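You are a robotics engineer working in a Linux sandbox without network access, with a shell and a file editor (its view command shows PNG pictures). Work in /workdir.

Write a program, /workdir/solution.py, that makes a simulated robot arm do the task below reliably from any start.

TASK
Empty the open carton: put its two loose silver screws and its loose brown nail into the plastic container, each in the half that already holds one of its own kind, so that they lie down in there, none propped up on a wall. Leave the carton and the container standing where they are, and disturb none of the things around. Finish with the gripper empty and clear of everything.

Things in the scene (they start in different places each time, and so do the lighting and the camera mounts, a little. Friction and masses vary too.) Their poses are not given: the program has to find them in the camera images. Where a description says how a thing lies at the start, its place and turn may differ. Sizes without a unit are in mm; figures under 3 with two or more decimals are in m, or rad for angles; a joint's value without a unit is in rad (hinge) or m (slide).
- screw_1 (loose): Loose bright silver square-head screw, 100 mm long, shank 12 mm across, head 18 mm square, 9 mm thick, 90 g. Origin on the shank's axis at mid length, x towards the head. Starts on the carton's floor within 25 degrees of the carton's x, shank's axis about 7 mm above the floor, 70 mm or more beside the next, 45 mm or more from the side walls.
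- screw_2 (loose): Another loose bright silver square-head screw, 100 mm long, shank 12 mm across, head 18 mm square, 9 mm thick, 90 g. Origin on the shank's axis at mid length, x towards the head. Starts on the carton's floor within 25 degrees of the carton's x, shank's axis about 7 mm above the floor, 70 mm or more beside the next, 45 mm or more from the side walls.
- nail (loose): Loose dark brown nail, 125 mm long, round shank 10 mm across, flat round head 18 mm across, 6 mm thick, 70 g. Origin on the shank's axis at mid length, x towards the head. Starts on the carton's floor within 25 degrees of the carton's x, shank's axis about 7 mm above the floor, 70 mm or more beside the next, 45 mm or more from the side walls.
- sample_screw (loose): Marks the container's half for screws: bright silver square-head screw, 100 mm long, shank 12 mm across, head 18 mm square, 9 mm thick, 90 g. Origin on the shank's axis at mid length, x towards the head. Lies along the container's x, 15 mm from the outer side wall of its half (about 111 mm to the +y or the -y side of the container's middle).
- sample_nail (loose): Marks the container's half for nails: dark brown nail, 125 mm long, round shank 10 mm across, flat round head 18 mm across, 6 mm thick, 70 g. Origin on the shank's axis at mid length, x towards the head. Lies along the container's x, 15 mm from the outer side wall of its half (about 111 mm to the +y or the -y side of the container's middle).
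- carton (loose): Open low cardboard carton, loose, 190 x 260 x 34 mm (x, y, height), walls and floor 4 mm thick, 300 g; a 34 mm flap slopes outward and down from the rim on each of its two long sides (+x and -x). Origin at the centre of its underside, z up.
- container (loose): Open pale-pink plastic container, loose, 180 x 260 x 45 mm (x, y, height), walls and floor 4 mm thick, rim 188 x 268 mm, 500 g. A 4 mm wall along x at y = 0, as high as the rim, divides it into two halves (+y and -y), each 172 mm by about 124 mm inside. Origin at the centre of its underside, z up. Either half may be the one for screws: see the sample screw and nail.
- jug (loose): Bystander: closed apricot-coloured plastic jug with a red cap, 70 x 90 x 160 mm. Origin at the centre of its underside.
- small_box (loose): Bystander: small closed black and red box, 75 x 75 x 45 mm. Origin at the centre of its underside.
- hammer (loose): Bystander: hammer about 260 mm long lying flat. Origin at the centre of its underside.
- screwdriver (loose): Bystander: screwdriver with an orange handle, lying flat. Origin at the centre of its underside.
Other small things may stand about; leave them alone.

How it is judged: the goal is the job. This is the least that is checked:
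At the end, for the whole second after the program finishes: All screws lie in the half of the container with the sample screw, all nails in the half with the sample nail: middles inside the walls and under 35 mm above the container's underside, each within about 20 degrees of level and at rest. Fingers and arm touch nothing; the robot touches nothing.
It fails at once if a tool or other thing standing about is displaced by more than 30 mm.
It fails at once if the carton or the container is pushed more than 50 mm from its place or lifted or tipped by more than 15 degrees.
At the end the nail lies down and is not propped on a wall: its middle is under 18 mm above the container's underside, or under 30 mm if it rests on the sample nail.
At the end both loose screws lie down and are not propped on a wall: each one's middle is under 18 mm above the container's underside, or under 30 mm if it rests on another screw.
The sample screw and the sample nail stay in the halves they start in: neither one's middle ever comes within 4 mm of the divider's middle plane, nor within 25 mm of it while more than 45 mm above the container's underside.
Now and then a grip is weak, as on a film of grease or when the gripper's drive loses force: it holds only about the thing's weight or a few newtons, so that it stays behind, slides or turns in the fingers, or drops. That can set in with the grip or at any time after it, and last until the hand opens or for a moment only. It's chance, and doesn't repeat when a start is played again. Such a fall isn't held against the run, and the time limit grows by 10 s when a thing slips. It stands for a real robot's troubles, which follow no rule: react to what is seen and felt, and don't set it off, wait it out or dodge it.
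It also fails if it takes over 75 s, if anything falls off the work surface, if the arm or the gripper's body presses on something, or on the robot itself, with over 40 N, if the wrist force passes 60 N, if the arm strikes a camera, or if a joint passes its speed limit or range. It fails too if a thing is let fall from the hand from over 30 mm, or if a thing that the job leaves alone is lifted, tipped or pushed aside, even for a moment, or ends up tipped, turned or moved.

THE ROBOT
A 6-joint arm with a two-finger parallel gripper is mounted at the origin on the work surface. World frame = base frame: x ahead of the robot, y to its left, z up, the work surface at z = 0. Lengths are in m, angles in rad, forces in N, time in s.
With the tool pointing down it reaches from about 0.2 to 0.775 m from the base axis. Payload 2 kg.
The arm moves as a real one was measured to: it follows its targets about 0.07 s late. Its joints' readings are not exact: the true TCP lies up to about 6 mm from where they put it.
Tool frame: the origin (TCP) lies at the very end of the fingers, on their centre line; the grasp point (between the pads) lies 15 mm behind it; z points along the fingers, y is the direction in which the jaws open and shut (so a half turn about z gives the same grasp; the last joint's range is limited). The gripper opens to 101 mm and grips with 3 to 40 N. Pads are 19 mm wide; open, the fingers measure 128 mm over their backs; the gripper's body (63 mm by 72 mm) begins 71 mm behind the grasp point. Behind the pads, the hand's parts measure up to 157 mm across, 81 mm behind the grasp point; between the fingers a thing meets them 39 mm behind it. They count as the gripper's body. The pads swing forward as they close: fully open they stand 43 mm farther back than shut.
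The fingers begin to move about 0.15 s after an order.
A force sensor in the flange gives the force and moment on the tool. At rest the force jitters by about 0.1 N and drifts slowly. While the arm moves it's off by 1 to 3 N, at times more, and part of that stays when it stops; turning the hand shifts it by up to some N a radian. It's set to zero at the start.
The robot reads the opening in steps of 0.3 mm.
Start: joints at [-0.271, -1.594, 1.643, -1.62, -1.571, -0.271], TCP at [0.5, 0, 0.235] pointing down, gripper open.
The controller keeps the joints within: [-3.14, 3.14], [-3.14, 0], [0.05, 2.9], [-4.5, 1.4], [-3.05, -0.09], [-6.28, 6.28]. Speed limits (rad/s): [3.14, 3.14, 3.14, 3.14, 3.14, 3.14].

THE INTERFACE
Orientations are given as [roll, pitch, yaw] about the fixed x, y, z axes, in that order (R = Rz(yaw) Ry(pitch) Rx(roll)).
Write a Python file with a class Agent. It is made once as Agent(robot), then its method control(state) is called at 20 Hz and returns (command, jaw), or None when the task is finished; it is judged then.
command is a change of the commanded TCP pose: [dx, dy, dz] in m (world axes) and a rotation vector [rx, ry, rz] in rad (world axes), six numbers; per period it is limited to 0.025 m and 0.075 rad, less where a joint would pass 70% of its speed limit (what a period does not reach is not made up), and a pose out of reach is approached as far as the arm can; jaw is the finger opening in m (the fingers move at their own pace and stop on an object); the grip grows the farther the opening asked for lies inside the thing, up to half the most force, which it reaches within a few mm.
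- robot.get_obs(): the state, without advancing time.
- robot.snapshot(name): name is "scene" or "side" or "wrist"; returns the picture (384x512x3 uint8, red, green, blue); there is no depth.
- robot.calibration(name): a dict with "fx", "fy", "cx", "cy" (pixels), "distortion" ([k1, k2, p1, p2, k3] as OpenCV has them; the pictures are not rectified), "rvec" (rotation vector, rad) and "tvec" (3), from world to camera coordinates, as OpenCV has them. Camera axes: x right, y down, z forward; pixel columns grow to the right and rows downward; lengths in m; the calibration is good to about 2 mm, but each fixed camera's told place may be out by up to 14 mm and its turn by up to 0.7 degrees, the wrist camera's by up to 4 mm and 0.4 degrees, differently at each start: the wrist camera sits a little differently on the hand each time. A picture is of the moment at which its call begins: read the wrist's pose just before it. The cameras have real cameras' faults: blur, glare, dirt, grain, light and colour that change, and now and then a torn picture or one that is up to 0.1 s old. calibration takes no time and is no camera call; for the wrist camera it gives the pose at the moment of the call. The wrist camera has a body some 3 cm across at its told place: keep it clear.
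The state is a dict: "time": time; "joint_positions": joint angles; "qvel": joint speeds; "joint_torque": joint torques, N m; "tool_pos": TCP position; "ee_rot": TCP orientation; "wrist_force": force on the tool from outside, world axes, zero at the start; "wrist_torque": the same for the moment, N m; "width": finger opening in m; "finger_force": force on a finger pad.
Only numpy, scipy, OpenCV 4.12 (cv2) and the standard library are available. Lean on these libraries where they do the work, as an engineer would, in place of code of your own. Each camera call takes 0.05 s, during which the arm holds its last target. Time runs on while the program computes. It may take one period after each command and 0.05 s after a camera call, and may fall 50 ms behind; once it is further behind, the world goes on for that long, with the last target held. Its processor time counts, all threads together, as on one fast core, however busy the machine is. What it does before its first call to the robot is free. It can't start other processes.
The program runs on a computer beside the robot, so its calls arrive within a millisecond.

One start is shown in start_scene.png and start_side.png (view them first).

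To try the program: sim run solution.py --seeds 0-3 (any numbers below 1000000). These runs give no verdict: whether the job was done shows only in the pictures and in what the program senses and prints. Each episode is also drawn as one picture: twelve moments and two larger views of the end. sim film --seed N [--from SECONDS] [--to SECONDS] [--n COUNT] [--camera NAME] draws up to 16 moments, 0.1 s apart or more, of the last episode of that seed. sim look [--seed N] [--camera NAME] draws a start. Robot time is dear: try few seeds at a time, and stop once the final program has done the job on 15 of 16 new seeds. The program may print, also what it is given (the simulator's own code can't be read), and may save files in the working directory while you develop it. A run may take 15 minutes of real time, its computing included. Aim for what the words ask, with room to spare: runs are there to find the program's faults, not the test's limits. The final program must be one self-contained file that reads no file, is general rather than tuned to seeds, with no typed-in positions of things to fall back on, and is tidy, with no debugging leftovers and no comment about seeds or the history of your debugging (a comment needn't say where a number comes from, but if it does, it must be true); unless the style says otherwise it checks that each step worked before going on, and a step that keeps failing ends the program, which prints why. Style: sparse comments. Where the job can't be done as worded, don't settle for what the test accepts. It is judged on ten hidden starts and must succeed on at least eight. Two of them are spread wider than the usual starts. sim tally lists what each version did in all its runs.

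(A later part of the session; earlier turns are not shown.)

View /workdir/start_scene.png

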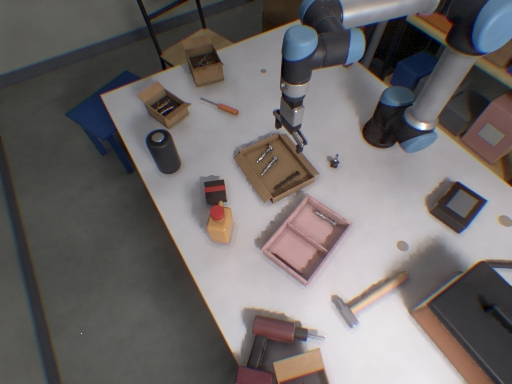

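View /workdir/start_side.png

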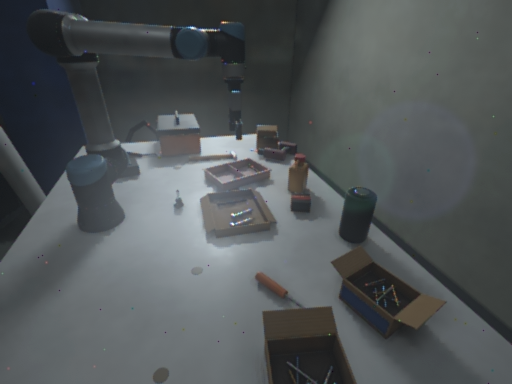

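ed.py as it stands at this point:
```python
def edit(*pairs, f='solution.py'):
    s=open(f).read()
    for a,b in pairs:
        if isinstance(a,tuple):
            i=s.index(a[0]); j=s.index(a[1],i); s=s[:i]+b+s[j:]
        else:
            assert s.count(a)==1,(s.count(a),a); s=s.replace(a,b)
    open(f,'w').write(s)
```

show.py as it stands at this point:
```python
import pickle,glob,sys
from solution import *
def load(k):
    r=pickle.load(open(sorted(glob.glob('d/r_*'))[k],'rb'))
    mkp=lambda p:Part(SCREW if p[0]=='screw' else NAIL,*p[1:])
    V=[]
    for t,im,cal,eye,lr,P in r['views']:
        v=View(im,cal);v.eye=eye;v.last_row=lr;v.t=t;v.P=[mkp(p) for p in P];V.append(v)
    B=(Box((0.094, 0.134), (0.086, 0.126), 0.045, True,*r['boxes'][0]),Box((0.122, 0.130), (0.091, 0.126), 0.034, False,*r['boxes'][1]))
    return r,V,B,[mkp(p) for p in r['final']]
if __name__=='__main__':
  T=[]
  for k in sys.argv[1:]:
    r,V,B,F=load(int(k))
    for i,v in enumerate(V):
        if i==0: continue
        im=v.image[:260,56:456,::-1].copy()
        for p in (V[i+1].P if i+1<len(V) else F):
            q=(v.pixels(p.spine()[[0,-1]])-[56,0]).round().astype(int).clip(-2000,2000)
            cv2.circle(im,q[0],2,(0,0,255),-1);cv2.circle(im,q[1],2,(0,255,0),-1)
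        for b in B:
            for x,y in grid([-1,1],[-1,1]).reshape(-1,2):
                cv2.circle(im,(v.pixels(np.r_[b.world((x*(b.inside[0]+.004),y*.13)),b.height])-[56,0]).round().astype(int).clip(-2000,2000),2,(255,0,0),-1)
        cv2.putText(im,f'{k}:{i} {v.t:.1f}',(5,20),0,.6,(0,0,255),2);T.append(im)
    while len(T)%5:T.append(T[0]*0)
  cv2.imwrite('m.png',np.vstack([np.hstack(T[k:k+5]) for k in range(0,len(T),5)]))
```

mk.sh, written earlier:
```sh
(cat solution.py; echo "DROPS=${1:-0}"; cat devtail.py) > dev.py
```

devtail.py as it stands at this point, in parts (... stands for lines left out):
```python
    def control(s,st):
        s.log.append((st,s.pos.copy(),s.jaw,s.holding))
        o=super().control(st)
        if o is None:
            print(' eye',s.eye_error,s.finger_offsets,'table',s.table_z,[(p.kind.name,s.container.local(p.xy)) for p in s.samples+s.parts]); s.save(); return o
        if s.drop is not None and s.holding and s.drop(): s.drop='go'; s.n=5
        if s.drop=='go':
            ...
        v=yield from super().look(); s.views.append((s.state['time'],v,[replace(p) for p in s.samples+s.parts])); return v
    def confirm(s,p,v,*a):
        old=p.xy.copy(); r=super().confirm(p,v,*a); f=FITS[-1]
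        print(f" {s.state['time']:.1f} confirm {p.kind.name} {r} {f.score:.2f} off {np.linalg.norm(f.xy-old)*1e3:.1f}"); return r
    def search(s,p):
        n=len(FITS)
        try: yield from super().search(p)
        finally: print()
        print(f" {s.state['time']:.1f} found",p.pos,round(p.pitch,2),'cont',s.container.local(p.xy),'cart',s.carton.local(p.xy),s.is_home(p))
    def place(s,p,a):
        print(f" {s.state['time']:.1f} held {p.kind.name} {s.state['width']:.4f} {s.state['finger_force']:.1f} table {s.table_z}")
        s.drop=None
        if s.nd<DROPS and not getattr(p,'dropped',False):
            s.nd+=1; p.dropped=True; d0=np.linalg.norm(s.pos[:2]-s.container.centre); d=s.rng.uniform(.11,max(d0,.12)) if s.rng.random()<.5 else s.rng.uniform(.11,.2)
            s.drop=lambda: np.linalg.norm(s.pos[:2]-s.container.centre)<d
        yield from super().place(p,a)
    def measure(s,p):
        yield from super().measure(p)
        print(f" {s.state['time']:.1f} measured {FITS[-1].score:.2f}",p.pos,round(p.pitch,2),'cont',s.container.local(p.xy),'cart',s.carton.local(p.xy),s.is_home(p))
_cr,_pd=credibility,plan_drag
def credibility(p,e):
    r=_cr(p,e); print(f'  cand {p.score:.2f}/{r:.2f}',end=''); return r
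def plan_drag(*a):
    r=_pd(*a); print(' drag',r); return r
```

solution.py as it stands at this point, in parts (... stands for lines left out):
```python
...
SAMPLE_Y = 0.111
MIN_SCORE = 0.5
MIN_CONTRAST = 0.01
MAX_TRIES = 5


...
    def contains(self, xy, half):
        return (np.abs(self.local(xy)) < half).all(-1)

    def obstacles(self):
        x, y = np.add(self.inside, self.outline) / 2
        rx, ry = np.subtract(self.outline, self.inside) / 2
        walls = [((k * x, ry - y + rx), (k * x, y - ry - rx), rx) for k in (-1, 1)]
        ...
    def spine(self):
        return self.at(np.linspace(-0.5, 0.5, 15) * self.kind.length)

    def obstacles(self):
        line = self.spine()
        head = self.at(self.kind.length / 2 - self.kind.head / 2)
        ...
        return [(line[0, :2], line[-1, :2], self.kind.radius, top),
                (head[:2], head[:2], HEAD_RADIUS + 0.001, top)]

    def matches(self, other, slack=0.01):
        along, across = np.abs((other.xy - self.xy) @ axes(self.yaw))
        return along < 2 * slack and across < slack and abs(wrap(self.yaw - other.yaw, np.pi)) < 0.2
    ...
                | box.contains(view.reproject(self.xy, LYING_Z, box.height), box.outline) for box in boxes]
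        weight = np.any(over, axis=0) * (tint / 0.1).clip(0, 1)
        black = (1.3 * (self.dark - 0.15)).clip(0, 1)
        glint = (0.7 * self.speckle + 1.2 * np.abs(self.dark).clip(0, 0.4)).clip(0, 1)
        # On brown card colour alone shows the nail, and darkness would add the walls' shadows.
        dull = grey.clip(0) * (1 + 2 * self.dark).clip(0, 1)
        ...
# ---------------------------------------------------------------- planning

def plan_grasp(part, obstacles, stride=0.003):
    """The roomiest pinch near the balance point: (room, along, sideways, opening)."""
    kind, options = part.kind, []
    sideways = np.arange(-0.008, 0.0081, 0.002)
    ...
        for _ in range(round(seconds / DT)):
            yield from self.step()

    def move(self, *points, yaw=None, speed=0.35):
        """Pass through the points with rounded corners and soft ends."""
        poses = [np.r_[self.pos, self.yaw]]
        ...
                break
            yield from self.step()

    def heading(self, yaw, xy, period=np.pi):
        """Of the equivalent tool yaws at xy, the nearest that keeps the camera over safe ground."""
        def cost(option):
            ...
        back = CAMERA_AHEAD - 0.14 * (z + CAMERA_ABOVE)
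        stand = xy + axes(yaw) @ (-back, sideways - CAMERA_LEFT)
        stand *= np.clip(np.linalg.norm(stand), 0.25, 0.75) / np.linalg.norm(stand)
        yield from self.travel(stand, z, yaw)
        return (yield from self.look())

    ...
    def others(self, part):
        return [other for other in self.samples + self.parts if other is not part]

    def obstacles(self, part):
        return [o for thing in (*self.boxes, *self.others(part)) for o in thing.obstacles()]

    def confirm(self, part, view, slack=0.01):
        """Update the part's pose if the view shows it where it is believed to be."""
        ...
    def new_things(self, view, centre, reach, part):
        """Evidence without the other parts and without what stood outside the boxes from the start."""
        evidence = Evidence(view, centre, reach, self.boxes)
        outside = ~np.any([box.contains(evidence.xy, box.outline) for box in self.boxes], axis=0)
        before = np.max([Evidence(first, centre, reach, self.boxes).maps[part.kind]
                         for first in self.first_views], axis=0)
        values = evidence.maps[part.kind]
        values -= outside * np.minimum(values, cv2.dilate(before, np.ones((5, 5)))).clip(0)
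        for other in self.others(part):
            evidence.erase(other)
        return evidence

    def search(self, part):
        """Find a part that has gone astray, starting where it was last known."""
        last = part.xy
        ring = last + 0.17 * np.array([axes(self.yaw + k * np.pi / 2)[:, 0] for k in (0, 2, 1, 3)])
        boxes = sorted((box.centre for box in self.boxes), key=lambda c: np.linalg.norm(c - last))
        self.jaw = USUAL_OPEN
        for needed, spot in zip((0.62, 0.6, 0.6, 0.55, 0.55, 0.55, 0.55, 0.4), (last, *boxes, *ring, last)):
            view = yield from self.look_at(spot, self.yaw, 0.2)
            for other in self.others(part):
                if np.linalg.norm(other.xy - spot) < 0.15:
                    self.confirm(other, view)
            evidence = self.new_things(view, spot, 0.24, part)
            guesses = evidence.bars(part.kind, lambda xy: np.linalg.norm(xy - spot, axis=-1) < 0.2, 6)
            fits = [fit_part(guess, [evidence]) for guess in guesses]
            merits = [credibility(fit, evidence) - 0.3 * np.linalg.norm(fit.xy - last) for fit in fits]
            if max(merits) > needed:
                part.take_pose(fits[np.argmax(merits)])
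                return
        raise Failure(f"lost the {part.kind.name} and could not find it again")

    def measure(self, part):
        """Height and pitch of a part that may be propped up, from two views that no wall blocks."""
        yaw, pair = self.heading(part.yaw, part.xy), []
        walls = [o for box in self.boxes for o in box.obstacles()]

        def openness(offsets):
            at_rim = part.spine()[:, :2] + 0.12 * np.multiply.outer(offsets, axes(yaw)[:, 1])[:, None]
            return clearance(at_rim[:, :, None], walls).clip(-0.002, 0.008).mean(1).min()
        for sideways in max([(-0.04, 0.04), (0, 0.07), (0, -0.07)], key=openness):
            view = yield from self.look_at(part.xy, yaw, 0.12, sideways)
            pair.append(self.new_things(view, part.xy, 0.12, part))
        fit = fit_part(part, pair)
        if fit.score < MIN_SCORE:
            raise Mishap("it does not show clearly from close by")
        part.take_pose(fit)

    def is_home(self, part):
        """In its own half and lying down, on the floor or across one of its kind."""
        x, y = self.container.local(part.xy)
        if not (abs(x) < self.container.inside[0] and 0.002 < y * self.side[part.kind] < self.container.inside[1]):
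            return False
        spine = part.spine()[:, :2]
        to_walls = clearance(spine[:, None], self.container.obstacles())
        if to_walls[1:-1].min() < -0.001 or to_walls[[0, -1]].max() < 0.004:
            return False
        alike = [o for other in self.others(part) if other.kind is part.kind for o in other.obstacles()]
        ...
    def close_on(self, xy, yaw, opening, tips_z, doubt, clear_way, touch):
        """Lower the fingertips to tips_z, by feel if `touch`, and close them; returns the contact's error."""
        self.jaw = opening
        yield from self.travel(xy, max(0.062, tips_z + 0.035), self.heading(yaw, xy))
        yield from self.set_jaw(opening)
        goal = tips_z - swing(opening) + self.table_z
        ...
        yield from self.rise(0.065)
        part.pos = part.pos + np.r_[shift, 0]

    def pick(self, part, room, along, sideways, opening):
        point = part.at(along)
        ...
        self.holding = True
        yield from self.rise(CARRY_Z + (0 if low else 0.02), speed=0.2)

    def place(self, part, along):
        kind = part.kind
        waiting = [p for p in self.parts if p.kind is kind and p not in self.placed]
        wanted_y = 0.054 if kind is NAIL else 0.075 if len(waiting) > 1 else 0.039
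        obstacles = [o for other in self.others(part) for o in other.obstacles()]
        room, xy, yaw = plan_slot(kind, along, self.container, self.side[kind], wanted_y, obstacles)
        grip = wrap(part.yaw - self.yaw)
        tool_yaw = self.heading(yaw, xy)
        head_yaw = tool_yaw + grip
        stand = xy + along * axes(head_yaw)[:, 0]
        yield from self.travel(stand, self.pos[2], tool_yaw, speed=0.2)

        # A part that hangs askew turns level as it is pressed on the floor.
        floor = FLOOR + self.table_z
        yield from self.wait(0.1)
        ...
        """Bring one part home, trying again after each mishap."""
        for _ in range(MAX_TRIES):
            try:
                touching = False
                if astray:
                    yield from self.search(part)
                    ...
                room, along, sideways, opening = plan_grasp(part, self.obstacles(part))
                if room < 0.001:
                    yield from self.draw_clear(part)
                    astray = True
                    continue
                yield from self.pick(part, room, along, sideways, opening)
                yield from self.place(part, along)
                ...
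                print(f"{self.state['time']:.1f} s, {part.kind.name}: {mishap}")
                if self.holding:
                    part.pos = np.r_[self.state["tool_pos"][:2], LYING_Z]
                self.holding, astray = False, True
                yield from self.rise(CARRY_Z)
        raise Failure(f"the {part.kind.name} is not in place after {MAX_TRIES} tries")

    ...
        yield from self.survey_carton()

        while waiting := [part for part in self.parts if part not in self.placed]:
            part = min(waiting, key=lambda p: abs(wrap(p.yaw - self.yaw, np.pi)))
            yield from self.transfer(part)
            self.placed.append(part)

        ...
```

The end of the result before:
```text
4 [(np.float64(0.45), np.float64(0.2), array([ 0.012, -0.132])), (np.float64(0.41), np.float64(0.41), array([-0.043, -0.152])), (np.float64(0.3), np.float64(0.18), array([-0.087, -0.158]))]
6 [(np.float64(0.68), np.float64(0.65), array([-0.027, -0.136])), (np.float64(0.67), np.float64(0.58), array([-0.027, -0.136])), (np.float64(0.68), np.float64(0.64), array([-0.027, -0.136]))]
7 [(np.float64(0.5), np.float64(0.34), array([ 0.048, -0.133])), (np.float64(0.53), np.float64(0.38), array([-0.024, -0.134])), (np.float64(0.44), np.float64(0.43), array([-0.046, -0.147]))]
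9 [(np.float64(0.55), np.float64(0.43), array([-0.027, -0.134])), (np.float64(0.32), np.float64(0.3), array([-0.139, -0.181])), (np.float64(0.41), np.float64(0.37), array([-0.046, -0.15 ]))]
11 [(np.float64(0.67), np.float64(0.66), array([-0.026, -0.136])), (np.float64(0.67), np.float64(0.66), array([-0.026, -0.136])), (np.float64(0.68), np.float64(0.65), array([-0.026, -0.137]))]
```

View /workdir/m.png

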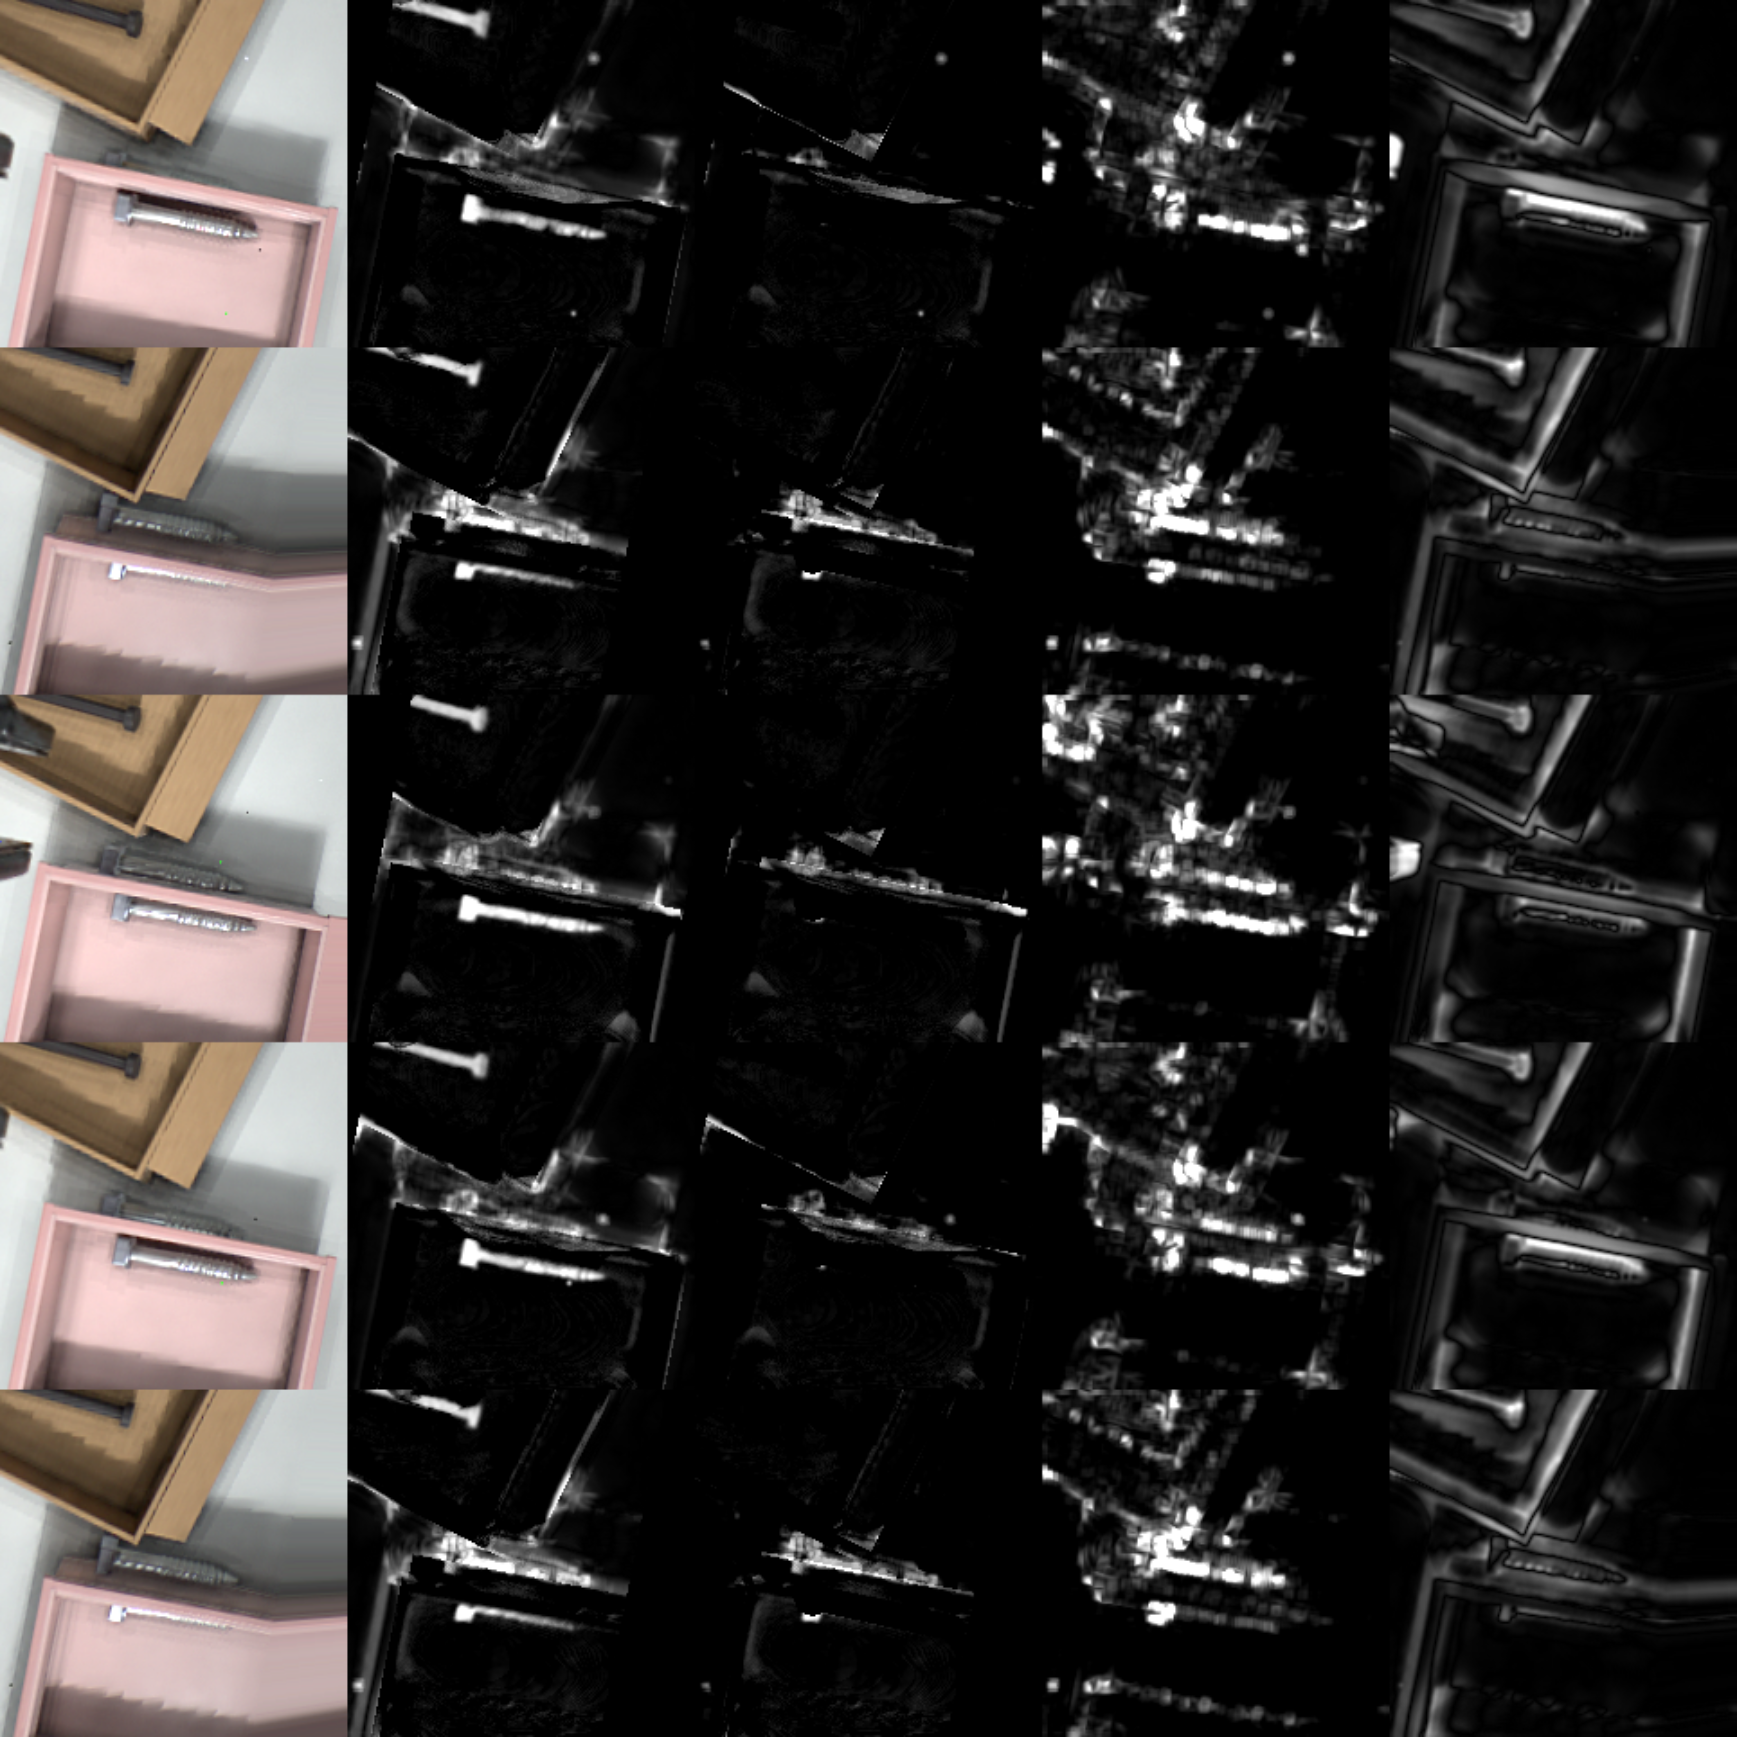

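```bash
cd /workdir; cat > e4.py <<'E'
from ed import edit
edit(
('glint = (0.7 * self.speckle + 1.2 * np.abs(self.dark).clip(0, 0.4)).clip(0, 1)','glint = (0.8 * self.speckle + (tint < 0.06) * np.abs(self.dark).clip(0, 0.4)).clip(0, 1)'),
('outside = ~np.any([box.contains(evidence.xy, box.outline) for box in self.boxes], axis=0)','outside = ~np.any([box.contains(evidence.xy, np.add(box.outline, 0.02)) for box in self.boxes], axis=0)'),
(('    def obstacles(self):\n        line = self.spine()','    def matches'),'''    def obstacles(self, give=0.0):
        line = self.spine()
        head = self.at(self.kind.length / 2 - self.kind.head / 2)
        top = line[:, 2].max() + HEAD_RADIUS
        return [(line[0, :2], line[-1, :2], self.kind.radius - give, top),
                (head[:2], head[:2], HEAD_RADIUS + 0.001 - give, top)]

'''),
('''        return [o for thing in (*self.boxes, *self.others(part)) for o in thing.obstacles()]
''','''        """Walls and other parts; a round shank gives way a little to a fingertip."""
        return self.walls() + [o for other in self.others(part) for o in other.obstacles(give=0.003)]
'''),
('    def obstacles(self, part):','''    def walls(self):
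        return [o for box in self.boxes for o in box.obstacles()]

    def obstacles(self, part):'''),
(('    def move(self','    def rise'),'''    def follow(self, poses, speed):
        """Pass through poses (x, y, z, yaw) with rounded corners and soft ends."""
        path = [np.r_[self.pos, self.yaw]]
        for pose in poses:
            change = pose - path[-1]
            seconds = max(np.linalg.norm(change[:3]) / speed, abs(change[3]) / TURN_SPEED, DT)
            path.extend(np.linspace(path[-1], pose, int(np.ceil(seconds / DT)) + 1)[1:])
        window = np.hanning(7)[1:-1]
        padded = np.pad(path, ((3, 4), (0, 0)), mode="edge")
        for pose in np.transpose([np.convolve(c, window / window.sum(), "valid") for c in padded.T]):
            yield from self.step(pose[:3], pose[3])

    def move(self, pos, speed):
        yield from self.follow([np.r_[pos, self.yaw]], speed)

    def travel(self, *poses, speed=0.35):
        """Move above the boxes, going round the jug."""
        route = [np.r_[self.pos, self.yaw]]
        for pose in poses:
            if self.jug is not None:
                ends = np.array([route[-1][:2], pose[:2]])
                away = nearest_on_segment(self.jug, *ends) - self.jug
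                gap = np.linalg.norm(away)
                if gap < min(0.16, np.linalg.norm(ends - self.jug, axis=1).min() - 0.005):
                    route.append(np.r_[self.jug + away * 0.17 / max(gap, 1e-6), (route[-1] + pose)[2:] / 2])
            route.append(pose)
        yield from self.follow(route[1:], speed)

'''),
('MAX_TRIES =','TURN_SPEED = 1.4\nMAX_TRIES ='),
('yield from self.travel(stand, z, yaw)','yield from self.travel(np.r_[stand, z, yaw])'),
('yield from self.travel(xy, max(0.062, tips_z + 0.035), self.heading(yaw, xy))','yield from self.travel(np.r_[xy, max(0.062, tips_z + 0.035), self.heading(yaw, xy)])'),
(('    def heading(self','    # seeing'),'''    def heading(self, yaw, xy, start=None):
        """Of the tool yaws that give the same grasp at xy, the nearest that keeps the camera clear."""
        start = self.yaw if start is None else start

        def cost(option):
            camera = xy + CAMERA_AHEAD * axes(option)[:, 0]
            exposed = segment_distance(camera, self.container.centre, self.carton.centre) - 0.125
            crowded = 0 if self.jug is None else 0.08 - np.linalg.norm(camera - self.jug)
            return abs(option - start) + 100 * (max(exposed, 0) + max(crowded, 0) + (abs(option) > 4))
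        return min(start + wrap(yaw - start, np.pi) + np.pi * np.arange(-1, 2), key=cost)

'''),
(('    def search(self','    def is_home'),'''    def search(self, part):
        """Find a part that has gone astray, starting where it was last known."""
        last = part.xy
        ring = last + 0.15 * np.array([axes(self.yaw + k * np.pi / 2)[:, 0] for k in (0, 2, 1, 3)])
        boxes = sorted((box.centre for box in self.boxes), key=lambda c: np.linalg.norm(c - last))
        self.jaw, dismissed = USUAL_OPEN, []
        for needed, spot in zip((0.55,) * 7 + (0.35,), (last, *boxes, *ring, last)):
            view = yield from self.look_at(spot, self.yaw, 0.2)
            for other in self.others(part):
                if np.linalg.norm(other.xy - spot) < 0.15:
                    self.confirm(other, view)
            evidence = self.new_things(view, spot, 0.24, part)
            guesses = evidence.bars(part.kind, lambda xy: np.linalg.norm(xy - spot, axis=-1) < 0.2, 5)
            fits = [fit_part(guess, [evidence]) for guess in guesses]
            merits = [credibility(fit, evidence) - 0.2 * np.linalg.norm(fit.xy - last)
                      - 0.15 * sum(fit.matches(old) for old in dismissed) for fit in fits]
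            if max(merits) > needed:
                best = fits[np.argmax(merits)]
                if (yield from self.examine(part, best)):
                    return
                dismissed.append(best)
        raise Failure(f"lost the {part.kind.name} and could not find it again")

    def examine(self, part, guess):
        """Look closely at a guess and adopt what is seen. A part that may be propped up takes two views."""
        self.jaw = USUAL_OPEN
        yaw, spine = self.heading(guess.yaw, guess.xy), guess.spine()[:, :2]
        offsets, z = (0,), 0.09
        if clearance(spine, self.obstacles(part)) < 0.01:
            def openness(pair):
                at_rim = spine + 0.12 * np.multiply.outer(pair, axes(yaw)[:, 1])[:, None]
                return round(clearance(at_rim[:, :, None], self.walls()).clip(-0.002, 0.008).mean(1).min(), 3)
            offsets, z = max([(-0.045, 0.045), (0, 0.075), (0, -0.075)], key=openness), 0.12
        evidences = []
        for sideways in offsets:
            view = yield from self.look_at(guess.xy, yaw, z, sideways)
            evidences.append(self.new_things(view, guess.xy, 0.12, part))
        fit = fit_part(guess, evidences)
        found = fit.score > MIN_SCORE and max(credibility(fit, e) for e in evidences) > 0.45
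        if found:
            part.take_pose(fit)
        return found

'''),
('''        before = np.max([Evidence(first, centre, reach, self.boxes).maps[part.kind]
                         for first in self.first_views], axis=0)
        values = evidence.maps[part.kind]
        values -= outside * np.minimum(values, cv2.dilate(before, np.ones((5, 5)))).clip(0)
''','''        if outside[np.linalg.norm(evidence.xy - centre, axis=-1) < reach - 0.06].any():
            before = np.max([Evidence(first, centre, reach, self.boxes).maps[part.kind]
                             for first in self.first_views], axis=0)
            values = evidence.maps[part.kind]
            values -= outside * np.minimum(values, cv2.dilate(before, np.ones((5, 5)))).clip(0)
'''),
(('        grip = wrap(part.yaw','        # A part that hangs'),'''        head_yaw = yield from self.carry(part, along, xy, yaw)

'''),
('    def place(self','''    def carry(self, part, along, xy, yaw):
        """Bring the held part over xy, in line with yaw; returns where its head then points.

        It crosses the walls end-on: broadside, a dropped part would roll into the slot along one.
        """
        start, z, grip = self.pos[:2], self.pos[2], wrap(part.yaw - self.yaw)
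        way = xy - start
        poses, tool_yaw = [], self.yaw
        if np.linalg.norm(way) > 0.13:
            bearing = np.arctan2(way[1], way[0])
            ahead = axes(bearing)[:, 0]
            bearing = self.yaw + wrap(bearing - self.yaw, np.pi)
            tool_yaw = bearing + np.clip(wrap(yaw - bearing, np.pi), -0.35, 0.35)
            poses = [np.r_[start + 0.04 * ahead, z, np.clip(self.yaw, bearing - 0.35, bearing + 0.35)],
                     np.r_[xy - 0.025 * ahead, z, tool_yaw]]
        tool_yaw = self.heading(yaw, xy, tool_yaw)
        stand = xy + along * axes(tool_yaw + grip)[:, 0]
        yield from self.travel(*poses, np.r_[stand, z, tool_yaw], speed=0.25)
        return tool_yaw + grip

    def place(self'''),
(('                touching = False','                room, along'),'''                if astray or not (yield from self.examine(part, part)):
                    yield from self.search(part)
                if self.is_home(part):
                    return
'''),
('''                    astray = True
                    continue''','''                    astray = False
                    continue'''),
('''            part = min(waiting, key=lambda p: abs(wrap(p.yaw - self.yaw, np.pi)))
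''','''            # The far half first, so that nothing is carried over parts already placed.
            near_side = np.sign(self.container.local(self.carton.centre)[1])
            part = min(waiting, key=lambda p: (self.side[p.kind] == near_side, abs(wrap(p.yaw - self.yaw, np.pi))))
'''),
)
E
python3 e4.py; python3 - <<'E'
from ed import edit
edit((('    def measure(s,p)','_cr,_pd'),'''    def examine(s,p,g):
        r=yield from super().examine(p,g); f=FITS[-1]
        print(f" {s.state['time']:.1f} exam {r} {f.score:.2f}",f.pos,round(f.pitch,2),'cont',s.container.local(f.xy),'cart',s.carton.local(f.xy),s.is_home(p))
        return r
'''),
("        if o is None:\n","        if o is None or st['time']>74.3:\n"),("s.save(); return o","s.save(); return None"),
("        print(f\" {s.state['time']:.1f} found\",p.pos,round(p.pitch,2),'cont',s.container.local(p.xy),'cart',s.carton.local(p.xy),s.is_home(p))\n",""),
("        print(f\" {s.state['time']:.1f} confirm","        if p in s.parts and (not r or p not in s.placed): print(f\" {s.state['time']:.1f} confirm"),
("*1e3:.1f}\"); return r","*1e3:.1f}\")\n        return r"),
("print(f'  cand {p.score:.2f}/{r:.2f}',end='')","print(f' {r:.2f}',end='')"),
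("s.rng.uniform(.11,max(d0,.12)) if s.rng.random()<.5 else s.rng.uniform(.11,.2)","s.rng.uniform(.1,max(d0-.03,.12))"),
f='devtail.py')
E
sh mk.sh 2; sim run dev.py --seeds 1,20,8 ; python3 show.py -3 -2 -1
```

View /workdir/m.png

```text
seed 1: ran (60.18 s, 2.13 s of it while the program computed)
  peaks (forces smoothed over 0.04 s; joint_speed as a share of its limit): {'wrist_N': 28.17, 'joint_speed': 0.47}
  printed:
     outline [0.5215 0.1346] 3.07 [0.0935 0.133 ] 0.043
     named [('nail', 0.56), ('screw', 0.86)] 1.25
     outline [ 0.5906 -0.2541] 0.68 [0.1195 0.1285] 0.065
     named [('screw', 0.93), ('screw', 0.93), ('nail', 0.9)] 2.05
     0.89 5.3 exam True 0.90 [ 0.5597 -0.2055  0.011 ] -0.0 cont [-0.0623  0.3366] cart [0.0066 0.0572] False
     grasp [0.013  0.0045 0.     0.036 ]
     8.7 held nail 0.0083 18.2 table -0.0039711626109556145
    9.8 s, nail: it slipped from the fingers
     0.68 0.42 0.68 0.48 0.38 0.76 0.76 12.7 exam True 0.76 [ 0.5247 -0.0922  0.0185] 0.34 cont [-0.0195  0.2261] cart [0.0507 0.1672] False
    
     grasp [ 0.013  -0.0045  0.      0.036 ]
     19.0 held nail 0.0089 17.3 table -0.0036995855337072624
     24.3 confirm nail True 0.90 off 2.0
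     0.94 26.1 exam True 0.94 [ 0.5834 -0.26    0.011 ] -0.0 cont [-0.0897  0.3894] cart [-0.0094 -0.0001] False
     grasp [0.012 0.008 0.    0.036]
     28.9 held screw 0.0105 18.2 table -0.004127928940612086
    30.9 s, screw: it slipped from the fingers
     0.66 0.03 0.39 0.02 0.67 0.69 0.70 35.8 exam True 0.71 [ 0.5137 -0.0352  0.0073] -0.31 cont [-0.0045  0.17  ] cart [0.078  0.2184] False
    
     grasp [0.012 0.008 0.    0.036]
     42.0 held screw 0.0105 18.1 table -0.0037074390804504778
     46.1 confirm screw True 0.87 off 1.9
     0.93 47.7 exam True 0.94 [ 0.6372 -0.3199  0.011 ] -0.0 cont [-0.1476  0.4453] cart [-0.0052 -0.0806] False
     grasp [0.012 0.008 0.    0.036]
     50.5 held screw 0.0105 18.4 table -0.004261232393526385
     57.7 confirm screw True 0.91 off 1.8
     outline [0.5219 0.1321] 3.07 [0.094  0.1335] 0.048
    Done: all three parts lie in their halves.
     eye [ 0.      0.0024 -0.0022] [np.float64(0.0024000000000000002), np.float64(0.0024000000000000002), np.float64(0.0024000000000000002)] table -0.004261232393526385 [('nail', array([ 0.0003, -0.1137])), ('screw', array([0.0024, 0.1072])), ('screw', array([-0.0002,  0.0384])), ('screw', array([0.0015, 0.0741])), ('nail', array([ 0.0022, -0.0543]))]
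seed 20: ran (48.83 s, 1.83 s of it while the program computed)
  peaks (forces smoothed over 0.04 s; joint_speed as a share of its limit): {'wrist_N': 23.67, 'joint_speed': 0.45}
  printed:
     outline [0.5229 0.1537] 0.19 [0.0935 0.133 ] 0.046
     named [('screw', 0.86), ('nail', 0.85)] 2.33
     outline [ 0.4829 -0.1675] 0.47 [0.1195 0.129 ] 0.063
     named [('screw', 0.94), ('screw', 0.93), ('nail', 0.89)] 2.21
     0.88 4.6 exam True 0.89 [ 0.4427 -0.1057  0.011 ] 0.0 cont [-0.1279 -0.2395] cart [-0.0077  0.0732] False
     grasp [0.013  0.0045 0.     0.036 ]
     7.8 held nail 0.0083 18.2 table -0.0035155829029389126
    8.9 s, nail: it slipped from the fingers
     0.81 0.49 0.41 0.26 0.40 0.82 0.82 11.9 exam True 0.82 [ 0.479  -0.0643  0.0224] 0.32 cont [-0.0844 -0.2057] cart [0.0434 0.0937] False
    
     grasp [0.0058 0.0045 0.     0.022 ]
     14.8 held nail 0.0086 18.0 table -0.0035155829029389126
     20.4 confirm nail True 0.88 off 0.4
     0.93 22.2 exam True 0.93 [ 0.5061 -0.2389  0.011 ] -0.0 cont [-0.0911 -0.3823] cart [-0.0117 -0.0742] False
     grasp [0.012 0.008 0.    0.036]
     25.1 held screw 0.0105 18.4 table -0.0039235132130711736
    26.4 s, screw: it slipped from the fingers
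     27.2 confirm screw True 0.65 off 12.9
     0.91 0.26 0.91 0.91 0.24 0.91 0.91 29.3 exam True 0.91 [ 0.5158 -0.1267  0.0081] 0.05 cont [-0.0601 -0.274 ] cart [0.0479 0.0214] False
    
     grasp [ 0.012 -0.001  0.     0.036]
     32.4 held screw 0.0105 18.3 table -0.003731249714975942
     37.1 confirm screw True 0.85 off 1.8
     0.92 38.5 exam True 0.92 [ 0.4938 -0.1829  0.011 ] -0.0 cont [-0.0924 -0.325 ] cart [ 0.0028 -0.0187] False
     grasp [0.012 0.008 0.    0.036]
     41.2 held screw 0.0099 23.0 table -0.0037054257134171865
     46.4 confirm screw True 0.91 off 2.2
     outline [0.5232 0.1533] 0.19 [0.0945 0.1345] 0.047
    Done: all three parts lie in their halves.
     eye [ 0.     -0.0004 -0.0022] [np.float64(-0.0006000000000000001), np.float64(-0.0004), np.float64(-0.0004)] table -0.0037054257134171865 [('screw', array([-0.0078, -0.1072])), ('nail', array([-0.0023,  0.1119])), ('screw', array([ 0.0013, -0.0337])), ('screw', array([ 0.0014, -0.0699])), ('nail', array([-0.0011,  0.0546]))]
seed 8: ran (54.73 s, 2.38 s of it while the program computed)
  peaks (forces smoothed over 0.04 s; joint_speed as a share of its limit): {'wrist_N': 28.28, 'joint_speed': 0.46}
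  printed:
     outline [ 0.4631 -0.2396] 0.2 [0.0935 0.133 ] 0.044
     named [('nail', 0.79), ('screw', 0.86)] 2.47
     outline [0.5686 0.1283] 0.85 [0.119  0.1285] 0.062
     named [('screw', 0.94), ('screw', 0.91), ('nail', 0.9)] 2.14
     0.89 5.0 exam True 0.89 [0.623  0.0782 0.011 ] 0.0 cont [0.2206 0.2796] cart [-0.0014 -0.0739] False
     grasp [0.013  0.0045 0.     0.036 ]
     8.2 held nail 0.0083 18.2 table -0.004036973769722223
    9.2 s, nail: it slipped from the fingers
     0.79 0.36 0.35 0.35 0.22 0.76 0.76 12.0 exam True 0.78 [ 0.5638 -0.0645  0.0193] 0.36 cont [0.1341 0.1514] cart [-0.1476 -0.1242] False
    
     grasp [0.013  0.0045 0.     0.036 ]
    14.7 s, nail: it slipped from the fingers
     0.80 0.77 0.80 0.28 0.29 0.76 0.79 17.9 exam True 0.79 [ 0.5631 -0.0649  0.0188] 0.36 cont [0.1333 0.1512] cart [-0.1483 -0.1239] False
    
     grasp [0.013  0.0045 0.     0.036 ]
     21.0 held nail 0.0086 18.3 table -0.004036973769722223
     26.1 confirm nail True 0.91 off 1.3
     0.94 27.9 exam True 0.94 [0.5589 0.1235 0.011 ] 0.0 cont [0.1668 0.3366] cart [-0.01   0.004] False
     grasp [0.012 0.008 0.    0.036]
     30.7 held screw 0.0105 18.4 table -0.003963062179779339
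    31.5 s, screw: it slipped from the fingers
     0.88 0.53 0.89 0.12 0.80 0.90 0.90 34.4 exam True 0.90 [0.5381 0.0476 0.0331] -0.41 cont [0.1312 0.2665] cart [-0.0806 -0.0306] False
    
     grasp [0.012 0.014 0.    0.036]
     37.3 held screw 0.0105 19.4 table -0.003963062179779339
     42.4 confirm screw True 0.92 off 3.3
     0.93 43.9 exam True 0.93 [0.5066 0.1798 0.011 ] -0.0 cont [0.1267 0.4023] cart [-0.0025  0.0806] False
     grasp [0.012 0.008 0.    0.036]
     46.7 held screw 0.0105 18.4 table -0.003845944969409718
     52.3 confirm screw True 0.93 off 1.2
     outline [ 0.4637 -0.24  ] 0.2 [0.094  0.1335] 0.044
    Done: all three parts lie in their halves.
     eye [ 0.      0.001  -0.0022] [np.float64(0.001), np.float64(0.001), np.float64(0.001)] table -0.003845944969409718 [('nail', array([ 0.0005, -0.1118])), ('screw', array([0.0039, 0.1105])), ('screw', array([-0.0051,  0.0755])), ('screw', array([-0.0018,  0.0398])), ('nail', array([ 0.0002, -0.0532]))]
seed 1 drawn, picture: /workdir/pics/film_13_1.png
seed 8 drawn, picture: /workdir/pics/film_13_8.png
seed 20 drawn, picture: /workdir/pics/film_13_20.png
3 run
```

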